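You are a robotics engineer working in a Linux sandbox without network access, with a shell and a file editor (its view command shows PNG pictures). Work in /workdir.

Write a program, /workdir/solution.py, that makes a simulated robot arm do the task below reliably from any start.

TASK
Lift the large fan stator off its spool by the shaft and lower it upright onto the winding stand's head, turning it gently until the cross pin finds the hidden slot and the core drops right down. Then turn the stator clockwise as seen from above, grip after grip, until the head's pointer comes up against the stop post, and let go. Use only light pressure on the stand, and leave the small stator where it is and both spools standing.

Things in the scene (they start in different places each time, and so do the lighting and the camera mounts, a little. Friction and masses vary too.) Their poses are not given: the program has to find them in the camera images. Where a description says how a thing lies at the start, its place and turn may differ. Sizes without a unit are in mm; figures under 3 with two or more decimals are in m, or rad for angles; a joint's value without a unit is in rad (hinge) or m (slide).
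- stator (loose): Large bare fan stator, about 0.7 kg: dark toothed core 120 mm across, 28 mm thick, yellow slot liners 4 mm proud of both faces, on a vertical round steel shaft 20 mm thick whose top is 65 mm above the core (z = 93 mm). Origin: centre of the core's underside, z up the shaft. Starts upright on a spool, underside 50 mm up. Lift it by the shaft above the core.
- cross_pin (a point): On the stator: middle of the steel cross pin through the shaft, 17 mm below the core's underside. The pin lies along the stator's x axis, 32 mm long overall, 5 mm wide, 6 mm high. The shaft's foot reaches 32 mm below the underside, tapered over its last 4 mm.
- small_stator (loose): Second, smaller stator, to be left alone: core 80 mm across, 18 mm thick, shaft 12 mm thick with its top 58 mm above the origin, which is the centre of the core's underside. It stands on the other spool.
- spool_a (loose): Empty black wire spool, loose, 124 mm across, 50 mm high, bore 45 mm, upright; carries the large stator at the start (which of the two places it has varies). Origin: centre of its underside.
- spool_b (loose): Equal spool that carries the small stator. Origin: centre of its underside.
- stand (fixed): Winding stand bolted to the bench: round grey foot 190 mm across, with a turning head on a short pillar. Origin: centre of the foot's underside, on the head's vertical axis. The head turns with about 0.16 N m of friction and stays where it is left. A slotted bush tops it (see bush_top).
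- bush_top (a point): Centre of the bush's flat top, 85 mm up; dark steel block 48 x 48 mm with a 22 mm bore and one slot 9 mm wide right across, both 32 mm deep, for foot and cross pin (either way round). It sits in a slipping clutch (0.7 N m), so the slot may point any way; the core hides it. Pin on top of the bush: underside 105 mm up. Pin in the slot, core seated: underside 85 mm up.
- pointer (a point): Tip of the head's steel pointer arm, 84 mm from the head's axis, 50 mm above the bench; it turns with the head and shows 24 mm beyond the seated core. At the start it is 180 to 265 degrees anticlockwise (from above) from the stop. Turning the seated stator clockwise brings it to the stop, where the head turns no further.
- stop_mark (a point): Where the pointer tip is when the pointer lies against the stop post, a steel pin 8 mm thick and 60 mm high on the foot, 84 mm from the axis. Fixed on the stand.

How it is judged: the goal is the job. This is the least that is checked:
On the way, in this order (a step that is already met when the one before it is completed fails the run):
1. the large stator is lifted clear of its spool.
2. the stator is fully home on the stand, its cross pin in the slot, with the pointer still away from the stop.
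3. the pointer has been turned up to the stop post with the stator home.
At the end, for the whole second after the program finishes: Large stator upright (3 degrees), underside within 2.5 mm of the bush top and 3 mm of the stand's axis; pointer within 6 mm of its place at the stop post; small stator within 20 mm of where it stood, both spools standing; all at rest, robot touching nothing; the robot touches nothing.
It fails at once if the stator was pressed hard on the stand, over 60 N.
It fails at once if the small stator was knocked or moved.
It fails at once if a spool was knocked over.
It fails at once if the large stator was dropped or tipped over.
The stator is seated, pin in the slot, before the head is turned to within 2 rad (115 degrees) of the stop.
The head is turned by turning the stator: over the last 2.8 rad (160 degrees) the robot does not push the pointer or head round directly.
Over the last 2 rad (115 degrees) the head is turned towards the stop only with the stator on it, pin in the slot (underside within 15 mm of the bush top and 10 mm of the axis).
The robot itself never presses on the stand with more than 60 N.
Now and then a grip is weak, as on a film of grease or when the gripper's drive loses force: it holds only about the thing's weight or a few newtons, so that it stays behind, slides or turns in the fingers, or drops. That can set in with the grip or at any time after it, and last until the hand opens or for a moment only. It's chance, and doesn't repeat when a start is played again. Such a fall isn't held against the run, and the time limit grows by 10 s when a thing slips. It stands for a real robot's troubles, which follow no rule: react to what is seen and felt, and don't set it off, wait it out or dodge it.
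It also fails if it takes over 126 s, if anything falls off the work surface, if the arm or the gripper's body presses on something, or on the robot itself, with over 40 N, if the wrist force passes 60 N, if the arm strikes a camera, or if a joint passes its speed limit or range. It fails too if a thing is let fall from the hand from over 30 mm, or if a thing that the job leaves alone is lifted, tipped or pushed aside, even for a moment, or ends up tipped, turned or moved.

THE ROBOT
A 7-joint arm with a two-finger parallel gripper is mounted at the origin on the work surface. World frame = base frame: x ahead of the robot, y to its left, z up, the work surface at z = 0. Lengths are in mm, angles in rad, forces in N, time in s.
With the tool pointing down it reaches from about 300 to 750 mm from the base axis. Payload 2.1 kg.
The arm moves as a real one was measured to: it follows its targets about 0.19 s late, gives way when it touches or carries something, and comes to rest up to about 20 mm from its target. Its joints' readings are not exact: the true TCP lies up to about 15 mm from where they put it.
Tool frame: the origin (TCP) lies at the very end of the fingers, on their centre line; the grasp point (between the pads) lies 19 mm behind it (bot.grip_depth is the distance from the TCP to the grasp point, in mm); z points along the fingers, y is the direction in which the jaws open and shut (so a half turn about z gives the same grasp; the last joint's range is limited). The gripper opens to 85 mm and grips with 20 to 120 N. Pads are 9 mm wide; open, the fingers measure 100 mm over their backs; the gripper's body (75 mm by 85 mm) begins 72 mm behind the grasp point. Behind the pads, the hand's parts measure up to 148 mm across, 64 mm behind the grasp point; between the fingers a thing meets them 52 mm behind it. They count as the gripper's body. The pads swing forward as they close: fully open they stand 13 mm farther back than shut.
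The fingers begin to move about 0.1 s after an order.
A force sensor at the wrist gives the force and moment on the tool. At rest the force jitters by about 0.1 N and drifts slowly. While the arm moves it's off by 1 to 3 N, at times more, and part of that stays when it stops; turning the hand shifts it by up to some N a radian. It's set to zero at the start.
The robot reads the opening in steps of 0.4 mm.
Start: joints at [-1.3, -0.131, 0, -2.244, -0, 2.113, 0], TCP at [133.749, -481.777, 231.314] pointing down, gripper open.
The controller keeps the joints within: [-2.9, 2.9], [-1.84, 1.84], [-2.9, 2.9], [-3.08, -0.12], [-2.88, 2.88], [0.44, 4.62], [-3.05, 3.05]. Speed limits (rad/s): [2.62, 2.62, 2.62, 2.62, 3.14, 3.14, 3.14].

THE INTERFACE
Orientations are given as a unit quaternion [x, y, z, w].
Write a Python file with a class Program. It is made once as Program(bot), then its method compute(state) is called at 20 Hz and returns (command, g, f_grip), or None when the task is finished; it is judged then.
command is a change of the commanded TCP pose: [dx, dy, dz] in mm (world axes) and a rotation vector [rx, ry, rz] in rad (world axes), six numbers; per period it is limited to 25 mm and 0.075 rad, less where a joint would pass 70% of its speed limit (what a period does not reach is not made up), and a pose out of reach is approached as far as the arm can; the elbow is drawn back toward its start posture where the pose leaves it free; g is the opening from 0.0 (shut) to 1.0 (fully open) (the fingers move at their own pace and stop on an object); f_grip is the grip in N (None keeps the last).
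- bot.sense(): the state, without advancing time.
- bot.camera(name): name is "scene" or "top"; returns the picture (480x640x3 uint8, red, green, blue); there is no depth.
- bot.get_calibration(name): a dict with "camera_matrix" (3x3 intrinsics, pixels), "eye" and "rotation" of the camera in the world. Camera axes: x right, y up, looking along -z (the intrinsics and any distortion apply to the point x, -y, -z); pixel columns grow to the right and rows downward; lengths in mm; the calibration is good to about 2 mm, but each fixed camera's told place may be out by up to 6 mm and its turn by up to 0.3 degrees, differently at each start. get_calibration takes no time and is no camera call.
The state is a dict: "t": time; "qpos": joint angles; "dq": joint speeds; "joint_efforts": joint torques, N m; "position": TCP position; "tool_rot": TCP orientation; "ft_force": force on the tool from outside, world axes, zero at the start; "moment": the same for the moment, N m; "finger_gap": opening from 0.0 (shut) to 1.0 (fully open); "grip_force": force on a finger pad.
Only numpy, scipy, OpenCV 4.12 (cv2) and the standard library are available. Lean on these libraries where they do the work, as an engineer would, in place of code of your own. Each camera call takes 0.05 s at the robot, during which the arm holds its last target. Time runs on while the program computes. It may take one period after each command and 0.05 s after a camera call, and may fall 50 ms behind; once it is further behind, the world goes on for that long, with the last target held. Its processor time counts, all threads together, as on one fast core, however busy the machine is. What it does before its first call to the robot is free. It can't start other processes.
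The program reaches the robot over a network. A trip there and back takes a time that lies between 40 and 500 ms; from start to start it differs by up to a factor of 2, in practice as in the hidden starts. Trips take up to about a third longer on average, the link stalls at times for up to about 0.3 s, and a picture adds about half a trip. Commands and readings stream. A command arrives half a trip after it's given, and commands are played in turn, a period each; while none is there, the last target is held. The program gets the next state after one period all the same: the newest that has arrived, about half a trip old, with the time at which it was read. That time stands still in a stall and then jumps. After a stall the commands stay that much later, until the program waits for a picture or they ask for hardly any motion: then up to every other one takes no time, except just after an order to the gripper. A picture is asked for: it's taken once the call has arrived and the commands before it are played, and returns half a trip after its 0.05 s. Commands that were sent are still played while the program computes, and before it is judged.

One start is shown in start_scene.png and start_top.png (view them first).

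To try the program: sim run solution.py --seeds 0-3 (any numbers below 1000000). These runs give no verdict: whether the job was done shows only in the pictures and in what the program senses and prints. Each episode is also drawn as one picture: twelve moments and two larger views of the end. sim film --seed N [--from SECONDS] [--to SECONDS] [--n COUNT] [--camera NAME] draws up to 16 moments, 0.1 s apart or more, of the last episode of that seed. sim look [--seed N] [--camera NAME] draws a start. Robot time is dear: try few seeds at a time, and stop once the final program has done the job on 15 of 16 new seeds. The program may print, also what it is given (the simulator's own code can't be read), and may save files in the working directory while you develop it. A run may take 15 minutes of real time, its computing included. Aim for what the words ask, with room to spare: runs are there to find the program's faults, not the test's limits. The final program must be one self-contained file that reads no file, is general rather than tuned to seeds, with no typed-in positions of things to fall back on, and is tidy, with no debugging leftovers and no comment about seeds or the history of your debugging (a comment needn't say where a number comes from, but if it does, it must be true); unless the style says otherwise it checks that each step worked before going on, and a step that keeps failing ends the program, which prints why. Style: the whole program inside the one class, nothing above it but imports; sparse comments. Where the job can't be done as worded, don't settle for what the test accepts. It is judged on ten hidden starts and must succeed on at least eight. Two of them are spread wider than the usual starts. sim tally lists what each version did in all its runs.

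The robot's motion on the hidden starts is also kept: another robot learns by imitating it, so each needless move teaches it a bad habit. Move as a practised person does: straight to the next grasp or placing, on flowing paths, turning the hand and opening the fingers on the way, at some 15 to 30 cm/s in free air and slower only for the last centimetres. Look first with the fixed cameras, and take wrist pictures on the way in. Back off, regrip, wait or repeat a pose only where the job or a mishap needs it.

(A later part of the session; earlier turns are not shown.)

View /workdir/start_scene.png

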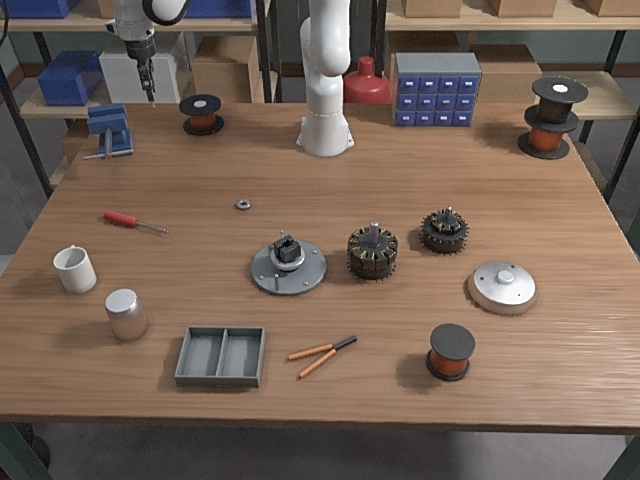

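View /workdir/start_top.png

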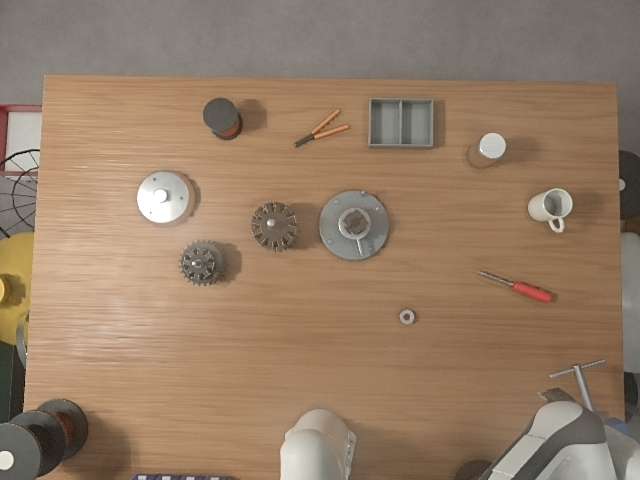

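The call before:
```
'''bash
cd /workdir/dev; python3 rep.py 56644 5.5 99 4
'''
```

```text
trip 0.2611333333333334 to_go -0.1143804759816398
 5.69 pick/move              z 165.2 yaw 1.55 e   0.9    0.9   13.3 tl  -0.1    0.1 b   0.9   -0.5   -5.6 F  -0.3   -0.3   -0.4 M  -0.06    0.08   -0.00 g 84.8    0 q7 -1.36 tg 3.28
 5.89 pick/move              z 164.9 yaw 1.55 e   1.7    1.6   32.2 tl  -0.2    0.1 b   1.0   -0.7   -5.3 F  -0.4    0.0   -0.5 M  -0.06    0.07   -0.01 g 68.1    0 q7 -1.36 tg 3.28
 6.09 pick/move              z 162.9 yaw 1.55 e   0.9   -0.0   45.2 tl  -0.5    0.2 b   1.1   -1.0   -4.2 F  -0.3   -0.2    0.2 M  -0.04    0.07    0.01 g 63.7    0 q7 -1.36 tg 3.28
 6.28 pick/move              z 150.3 yaw 1.55 e  -0.6   -1.9   46.4 tl  -0.7    0.2 b   1.0   -1.1   -3.5 F  -0.5    0.3    0.4 M  -0.04    0.07    0.02 g 63.7    0 q7 -1.36 tg 3.28
 6.49 pick/move              z 128.6 yaw 1.55 e  -1.9   -2.8   35.6 tl  -0.6    0.4 b   0.8   -1.3   -2.8 F  -0.5   -0.5   -0.4 M  -0.05    0.07    0.02 g 63.7    0 q7 -1.36 tg 3.28
 6.68 pick/move              z 112.5 yaw 1.55 e  -2.1   -2.7   22.5 tl  -0.6    0.4 b   0.6   -1.7   -2.4 F  -0.6    0.5   -0.3 M  -0.04    0.07    0.00 g 63.7    0 q7 -1.36 tg 3.28
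 6.89 pick/grip/until        z  98.9 yaw 1.55 e  -2.1   -2.4    8.9 tl  -0.6    0.4 b   0.2   -2.2   -1.9 F  -0.2   -0.5   -1.3 M  -0.04    0.06   -0.00 g 63.7    0 q7 -1.36 tg 3.28
 7.09 pick/grip/until        z  90.2 yaw 1.54 e  -2.1   -2.0    0.2 tl  -0.5    0.4 b  -0.5   -2.8   -2.2 F   0.1   -0.4   -0.3 M  -0.06    0.06    0.00 g 63.7    0 q7 -1.36 tg 3.28
 7.29 pick/grip/until        z  88.2 yaw 1.54 e  -1.8   -1.5   -1.8 tl  -0.5    0.4 b  -1.0   -3.2   -3.0 F  -0.4   -0.6   -0.3 M  -0.05    0.06    0.00 g 63.7    0 q7 -1.36 tg 3.28
 7.47 pick/grip/until        z  88.2 yaw 1.54 e  -1.4   -0.8   -1.8 tl  -0.4    0.3 b  -1.1   -3.2   -3.1 F  -0.3   -0.3   -0.4 M  -0.04    0.06    0.01 g 63.7    0 q7 -1.36 tg 3.28
 7.69 pick/grip/until        z  88.1 yaw 1.54 e  -1.0   -0.1   -1.9 tl  -0.4    0.3 b  -1.1   -3.2   -3.1 F  -0.4   -0.5   -0.4 M  -0.05    0.08    0.00 g 63.7    0 q7 -1.36 tg 3.28
 7.89 pick/grip/until        z  88.0 yaw 1.53 e  -0.7    0.2   -2.0 tl  -0.3    0.2 b  -1.1   -3.2   -3.1 F  -0.4   -0.5   -0.2 M  -0.06    0.06    0.01 g 63.7    0 q7 -1.36 tg 3.28
 8.09 pick/grip/until        z  87.9 yaw 1.53 e  -0.6    0.3   -2.1 tl  -0.3    0.2 b  -1.1   -3.2   -3.1 F  -0.2   -0.4   -0.3 M  -0.04    0.07    0.01 g 36.6    0 q7 -1.36 tg 3.28
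 8.29 carry                  z  49.7 yaw 1.53 e  -0.4    0.2   -0.6 tl  -0.0   -0.1 b   0.6   -3.3   -4.0 F  -2.8   -0.7    3.2 M  -0.26    0.15   -0.01 g 17.5   80 q7 -1.36 tg 3.28
 8.49 carry                  z  49.7 yaw 1.53 e  -0.4    0.1   -7.0 tl  -0.1   -0.1 b   0.6   -3.3   -4.0 F  -1.7   -0.6    2.5 M  -0.12   -0.02    0.01 g 17.5   80 q7 -1.36 tg 3.28
 8.68 carry                  z  49.7 yaw 1.53 e  -0.4    0.2  -26.5 tl  -0.1   -0.1 b   0.6   -3.3   -4.0 F  -1.6   -0.5    2.6 M  -0.10   -0.04    0.02 g 17.5   80 q7 -1.36 tg 3.28
 8.88 carry                  z  49.9 yaw 1.52 e  -0.2    0.3  -51.8 tl  -0.1   -0.1 b   0.6   -3.3   -4.0 F   0.5   -0.5   -4.3 M  -0.05   -0.43    0.00 g 17.5   79 q7 -1.36 tg 3.28
 9.09 carry                  z  52.2 yaw 1.53 e  -0.9    1.3  -75.4 tl   0.3    0.1 b   0.6   -3.3   -4.0 F  -0.3   -0.0   -9.2 M  -0.09    0.10   -0.00 g 17.5   78 q7 -1.37 tg 3.28
 9.29 carry                  z  69.9 yaw 1.54 e   4.7    9.3  -79.6 tl   0.7    0.4 b   0.6   -3.3   -4.0 F  -0.9   -0.6   -8.2 M  -0.11   -0.02   -0.01 g 17.5   78 q7 -1.39 tg 3.28
 9.48 carry                  z  97.7 yaw 1.54 e  22.8   37.6  -60.7 tl   0.8    0.4 b   0.6   -3.3   -4.4 F  -0.1   -1.3   -7.2 M  -0.12   -0.01   -0.01 g 17.5   78 q7 -1.40 tg 3.28
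 9.68 carry                  z 126.0 yaw 1.54 e  47.2   80.4  -32.3 tl   0.8    0.3 b   0.7   -3.2   -4.6 F  -0.3   -0.8   -6.8 M  -0.08    0.00    0.00 g 17.5   78 q7 -1.41 tg 3.28
 9.89 carry                  z 148.8 yaw 1.57 e  68.7  118.9   -8.5 tl   0.8    0.3 b   0.7   -3.2   -4.6 F  -0.0    0.4   -7.5 M   0.04    0.16    0.01 g 17.5   78 q7 -1.45 tg 3.28
10.08 carry                  z 159.5 yaw 1.66 e  86.1  140.0    3.1 tl   0.9   -0.0 b   0.7   -3.2   -4.6 F   1.4    2.4   -8.0 M   0.15   -0.13   -0.02 g 17.5   78 q7 -1.58 tg 3.28
10.29 carry                  z 159.6 yaw 1.80 e  84.5  134.4    4.1 tl   0.9    1.0 b   0.7   -3.2   -4.6 F  -0.3   -2.4   -6.5 M  -0.15   -0.02    0.00 g 17.5   78 q7 -1.81 tg 3.28
10.48 carry                  z 158.4 yaw 1.93 e  80.5  127.4    3.8 tl   1.0    1.4 b   0.7   -3.2   -4.6 F  -1.7   -0.5   -8.8 M  -0.23   -0.04    0.00 g 17.5   78 q7 -2.03 tg 3.28
10.68 carry                  z 157.9 yaw 2.07 e  66.1  107.3    3.8 tl   1.2    1.5 b   0.7   -3.2   -4.6 F  -1.4   -0.4   -9.5 M  -0.20   -0.04    0.01 g 17.5   78 q7 -2.25 tg 3.28
10.88 carry                  z 157.1 yaw 2.21 e  39.5   66.7    3.1 tl   1.6    1.4 b   0.7   -3.2   -4.6 F  -0.4    0.3   -9.3 M  -0.23   -0.03    0.01 g 17.5   78 q7 -2.50 tg 3.28
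11.08 carry/settle/until     z 156.1 yaw 2.34 e  14.9   27.0    2.1 tl   2.0    1.1 b   0.7   -3.2   -4.6 F  -1.0   -0.3   -9.5 M  -0.40    0.05    0.01 g 17.5   78 q7 -2.71 tg 3.28
11.28 carry/settle/until     z 155.4 yaw 2.40 e  -0.4    3.3    1.4 tl   1.8    1.0 b   0.6   -3.1   -4.5 F  -1.5   -2.0   -8.6 M  -0.51    0.13    0.01 g 17.5   78 q7 -2.83 tg 3.28
12.09 insert                 z 153.4 yaw 2.43 e   0.0    0.4    0.1 tl   1.5    1.1 b  -1.7   -1.1   -4.5 F  -0.2   -0.3   -8.2 M  -0.20   -0.03    0.01 g 17.5   78 q7 -2.85 tg 3.28
12.29 insert                 z 153.4 yaw 2.43 e  -1.6    2.3    5.5 tl   1.5    1.1 b  -1.7   -0.9   -4.6 F  -0.2   -0.3   -8.2 M  -0.23   -0.01    0.02 g 17.5   78 q7 -2.85 tg 3.28
12.49 insert                 z 153.5 yaw 2.43 e  -3.6    4.7   14.8 tl   1.4    1.1 b  -1.7   -0.8   -4.5 F  -0.1   -0.4   -8.1 M  -0.22   -0.01    0.00 g 17.5   78 q7 -2.85 tg 3.28
12.69 insert                 z 152.1 yaw 2.44 e  -2.8    4.2   20.6 tl   1.1    0.9 b  -1.8   -0.5   -3.9 F  -0.2   -0.1   -7.5 M  -0.16    0.02    0.01 g 17.5   79 q7 -2.85 tg 3.28
12.89 insert                 z 145.8 yaw 2.43 e  -1.2    2.4   21.0 tl   0.2    0.2 b  -1.8   -0.2   -2.9 F   0.5   -0.4   -8.3 M  -0.12    0.04    0.01 g 17.5   78 q7 -2.84 tg 3.28
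13.08 insert                 z 137.8 yaw 2.43 e  -1.9    2.4   19.3 tl  -0.2   -0.1 b  -2.3    0.3   -1.8 F  -0.4   -0.5   -7.9 M  -0.08    0.07    0.01 g 17.5   78 q7 -2.83 tg 3.28
13.29 insert                 z 130.0 yaw 2.43 e  -2.3    1.7   17.5 tl  -0.3   -0.2 b  -2.9    0.8   -1.1 F  -0.9   -1.1   -8.1 M  -0.09    0.07   -0.00 g 17.5   78 q7 -2.83 tg 3.28
13.49 insert                 z 123.0 yaw 2.43 e  -2.1    0.8   16.0 tl  -0.4   -0.2 b  -3.4    0.9   -0.5 F   0.5   -0.0   -8.0 M  -0.07    0.06    0.01 g 17.5   78 q7 -2.83 tg 3.28
13.69 insert                 z 116.1 yaw 2.43 e  -1.8   -0.3   11.0 tl  -0.5   -0.1 b  -3.6    0.9   -0.4 F  -0.6   -0.6   -7.8 M  -0.07    0.07   -0.00 g 17.5   78 q7 -2.83 tg 3.28
13.89 find_slot/spin         z 109.4 yaw 2.43 e  -1.5   -1.1    5.0 tl  -0.6    0.0 b  -3.6    0.9   -0.4 F  -0.7   -0.9   -8.1 M   0.01    0.13   -0.01 g 17.5   78 q7 -2.83 tg 3.28
14.09 find_slot/spin         z 103.9 yaw 2.43 e  -1.3   -1.0    2.0 tl  -0.5    0.1 b  -3.6    0.9   -0.4 F  -1.9    0.5   -2.3 M   0.06    0.36   -0.00 g 17.5   79 q7 -2.83 tg 3.28
14.29 find_slot/spin         z 103.9 yaw 2.43 e  -0.9   -1.1    2.8 tl  -0.5    0.1 b  -3.6    0.9   -0.4 F  -1.7    0.6   -3.5 M   0.18    0.64   -0.01 g 17.5   79 q7 -2.83 tg 3.28
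14.49 find_slot/spin         z 103.8 yaw 2.39 e  -0.9   -0.8    3.2 tl  -0.5    0.1 b  -3.6    0.9   -0.4 F  -0.6    0.6   -1.2 M   0.07    0.33    0.02 g 17.5   79 q7 -2.80 tg 3.28
14.68 find_slot/spin         z 103.6 yaw 2.28 e  -0.7   -0.4    3.0 tl  -0.5    0.1 b  -3.6    0.9   -0.4 F  -0.4   -0.8    1.9 M  -0.06    0.23    0.02 g 17.5   80 q7 -2.68 tg 3.28
14.88 find_slot/spin         z 103.6 yaw 2.12 e  -0.6   -0.3    2.6 tl  -0.5    0.1 b  -3.6    0.9   -0.4 F  -1.4   -0.1    3.1 M   0.10    0.33    0.02 g 17.5   80 q7 -2.52 tg 3.28
15.07 find_slot/spin         z 103.4 yaw 1.96 e  -0.6   -0.1    2.0 tl  -0.5    0.1 b  -3.6    0.9   -0.4 F  -0.6   -1.2    1.8 M  -0.12    0.12    0.02 g 17.5   80 q7 -2.37 tg 3.28
15.29 find_slot/spin         z  98.1 yaw 1.79 e  -2.8    0.5    0.6 tl  -0.3    0.6 b  -3.6    0.9   -0.4 F   2.4   -0.8   -7.7 M   0.10   -1.50   -0.00 g 17.5   78 q7 -2.19 tg 3.28
15.49 find_slot/spin         z  90.6 yaw 1.63 e  -3.0    0.5    6.4 tl  -0.2    0.8 b  -3.6    0.9   -0.4 F   4.2    0.1   -6.5 M   0.16   -1.43    0.05 g 17.5   79 q7 -2.03 tg 3.28
15.69 find_slot/spin         z  90.3 yaw 1.48 e  -3.0    0.9    8.9 tl  -0.2    0.8 b  -3.6    0.9   -0.4 F   2.1   -0.7   -6.5 M  -0.14   -0.50    0.18 g 17.5   79 q7 -1.88 tg 3.13
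15.88 wind/spin              z  84.0 yaw 1.38 e  -2.8    1.0    4.4 tl  -0.4    0.4 b  -3.6    0.9   -0.4 F  -1.2   -0.7   -1.6 M  -0.13    0.16    0.17 g 17.5   80 q7 -1.78 tg 3.03
16.09 wind/spin              z  83.8 yaw 1.36 e  -1.5    0.5    4.2 tl  -0.3    0.0 b  -3.6    0.9   -0.4 F  -1.9    0.5    3.0 M   0.49    0.59    0.16 g 17.5   80 q7 -1.77 tg 3.01
16.29 wind/spin              z  83.7 yaw 1.34 e  -1.3    0.5    3.2 tl  -0.3    0.0 b  -3.6    0.9   -0.4 F  -2.4    0.5    5.4 M   0.50    0.80    0.18 g 17.5   80 q7 -1.75 tg 2.99
16.48 wind/spin              z  83.8 yaw 1.25 e  -0.9    0.5    1.9 tl  -0.3   -0.0 b  -3.6    0.9   -0.4 F  -2.3    0.2    4.0 M   0.47    0.74    0.19 g 17.5   80 q7 -1.66 tg 2.90
16.69 wind/spin              z  84.0 yaw 1.04 e  -0.2    0.3    0.9 tl  -0.3   -0.1 b  -3.6    0.9   -0.4 F  -2.1   -0.9    4.6 M   0.30    0.51    0.19 g 17.5   80 q7 -1.45 tg 2.70
16.89 wind/spin              z  84.0 yaw 0.79 e  -0.1    0.3    0.1 tl  -0.3   -0.1 b  -3.6    0.9   -0.4 F  -1.3    0.6    1.9 M   0.23    0.20    0.20 g 17.5   80 q7 -1.20 tg 2.45
17.09 wind/spin              z  84.2 yaw 0.54 e   0.1    0.1   -0.0 tl  -0.4   -0.2 b  -3.6    0.9   -0.4 F  -0.0    0.4    2.1 M   0.11   -0.11    0.18 g 17.5   80 q7 -0.95 tg 2.19
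17.29 wind/spin              z  84.4 yaw 0.28 e   0.1   -0.1    0.1 tl  -0.4   -0.2 b  -3.6    0.9   -0.4 F   1.3   -1.3   -1.3 M  -0.03   -0.37    0.20 g 17.5   79 q7 -0.69 tg 1.93
17.49 wind/spin              z  84.4 yaw 0.02 e   0.1   -0.2    0.2 tl  -0.5   -0.2 b  -3.6    0.9   -0.4 F   1.0   -1.0   -3.1 M  -0.17   -0.58    0.20 g 17.5   79 q7 -0.43 tg 1.67
17.69 wind/spin              z  84.4 yaw-0.24 e   0.0   -0.4    0.6 tl  -0.6   -0.2 b  -3.6    0.9   -0.4 F   2.5   -1.6   -1.1 M  -0.27   -0.69    0.19 g 17.5   79 q7 -0.17 tg 1.41
17.89 wind/spin              z  84.5 yaw-0.50 e  -0.2   -0.5    0.8 tl  -0.6   -0.2 b  -3.6    0.9   -0.4 F   0.2   -0.7   -2.0 M  -0.28   -0.66    0.20 g 17.5   79 q7  0.09 tg 1.15
18.08 wind/spin              z  84.4 yaw-0.75 e  -0.3   -0.7    0.8 tl  -0.7   -0.2 b  -3.6    0.9   -0.4 F   0.3   -0.9   -1.4 M  -0.31   -0.61    0.18 g 17.5   79 q7  0.34 tg 0.90
18.28 wind/spin              z  84.5 yaw-1.01 e  -0.5   -0.6    0.9 tl  -0.7   -0.1 b  -3.6    0.9   -0.4 F   1.6   -0.7   -0.9 M  -0.36   -0.51    0.18 g 17.5   79 q7  0.60 tg 0.64
18.48 wind/spin              z  84.5 yaw-1.23 e  -0.6   -0.7    0.9 tl  -0.7   -0.1 b  -3.6    0.9   -0.4 F   0.6   -0.2   -0.1 M  -0.38   -0.44    0.19 g 17.5   79 q7  0.82 tg 0.42
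18.69 wind/spin              z  84.6 yaw-1.40 e  -0.6   -0.6    1.0 tl  -0.7   -0.0 b  -3.6    0.9   -0.4 F  -0.4   -0.1   -0.7 M  -0.34   -0.37    0.15 g 17.5   79 q7  0.99 tg 0.25
18.89 wind/spin              z  84.6 yaw-1.50 e  -0.7   -0.7    1.0 tl  -0.7    0.0 b  -3.6    0.9   -0.4 F   0.4   -0.2    0.3 M  -0.29   -0.28    0.17 g 17.5   80 q7  1.09 tg 0.15
19.09 wind/spin              z  84.6 yaw-1.57 e  -0.7   -0.7    1.0 tl  -0.7    0.0 b  -3.6    0.9   -0.4 F  -0.2   -0.5    0.2 M  -0.25   -0.23    0.16 g 17.5   80 q7  1.16 tg 0.08
19.27 wind/spin              z  84.6 yaw-1.63 e  -0.7   -0.6    1.0 tl  -0.7    0.0 b  -3.6    0.9   -0.4 F  -0.6   -0.5    1.4 M  -0.23   -0.14    0.18 g 17.5   80 q7  1.21 tg 0.03
19.49 wind/spin              z  84.6 yaw-1.69 e  -0.7   -0.6    1.0 tl  -0.7    0.1 b  -3.6    0.9   -0.4 F  -0.2   -0.4    1.0 M  -0.25   -0.07    0.16 g 17.5   80 q7  1.28 tg -0.04
19.68 wind/spin              z  84.6 yaw-1.74 e  -0.7   -0.7    1.0 tl  -0.7    0.1 b  -3.6    0.9   -0.4 F   0.4   -0.3    0.9 M  -0.37   -0.20    0.57 g 17.5   80 q7  1.33 tg -0.09
19.89 let_go/release/until   z  84.6 yaw-1.79 e  -0.7   -0.7    1.0 tl  -0.7    0.1 b  -3.6    0.9   -0.4 F   0.2   -0.6    0.9 M  -0.39   -0.19    0.71 g 17.5   80 q7  1.38 tg -0.11
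20.09 let_go/release/until   z  84.6 yaw-1.85 e  -0.7   -0.7    1.0 tl  -0.8    0.1 b  -3.6    0.9   -0.4 F  -0.2   -0.6    0.4 M  -0.34   -0.11    0.70 g 17.5   80 q7  1.44 tg -0.11
20.28 let_go/move            z 120.1 yaw-1.89 e  -0.3   -0.7   -0.3 tl  -0.5    0.2 b  -3.6    0.7   -0.3 F  -0.2   -0.3   -0.7 M  -0.00   -0.04   -0.01 g 31.1    0 q7  1.48 tg -0.11
20.49 let_go/move            z 119.5 yaw-1.90 e  -0.7   -0.8  -11.9 tl  -0.4    0.2 b  -3.9    0.5   -0.5 F  -0.1   -0.2   -0.2 M  -0.01   -0.03   -0.01 g 55.3    0 q7  1.49 tg -0.11
20.69 let_go/move            z 119.5 yaw-1.91 e  -0.8   -0.7  -39.5 tl  -0.4    0.2 b  -4.1    0.2   -0.7 F  -0.1   -0.2   -0.5 M   0.01   -0.03   -0.00 g 55.3    0 q7  1.49 tg -0.11
20.89 let_go/move            z 120.1 yaw-1.91 e  -0.3   -1.0  -66.5 tl  -0.5    0.1 b  -4.2   -0.0   -1.8 F  -0.0   -0.1   -0.2 M   0.01   -0.02   -0.00 g 55.3    0 q7  1.49 tg -0.11
21.09 let_go/move            z 132.0 yaw-1.91 e   3.2   -2.4  -65.5 tl  -0.6   -0.2 b  -4.2   -0.1   -2.2 F  -0.5   -0.6   -1.5 M   0.00   -0.03    0.01 g 55.3    0 q7  1.49 tg -0.11
21.29 let_go/settle/until    z 162.4 yaw-1.91 e   5.3   -2.9  -35.6 tl  -0.6   -0.2 b  -4.1   -0.1   -2.4 F  -0.0    0.1   -0.1 M  -0.01   -0.04    0.01 g 55.3    0 q7  1.49 tg -0.11
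21.49 let_go/settle/until    z 191.3 yaw-1.91 e   5.7   -2.7   -6.7 tl  -0.7   -0.7 b  -3.1   -0.6   -3.1 F   0.6    0.9    1.1 M   0.01   -0.00    0.01 g 55.3    0 q7  1.49 tg -0.11
5.4 see_hand [1.91 0.44] 0.52
12.0 see_hand [0.9  0.87] 0.46
12.0 see_held [ 0.55 -0.43] 0.46
```

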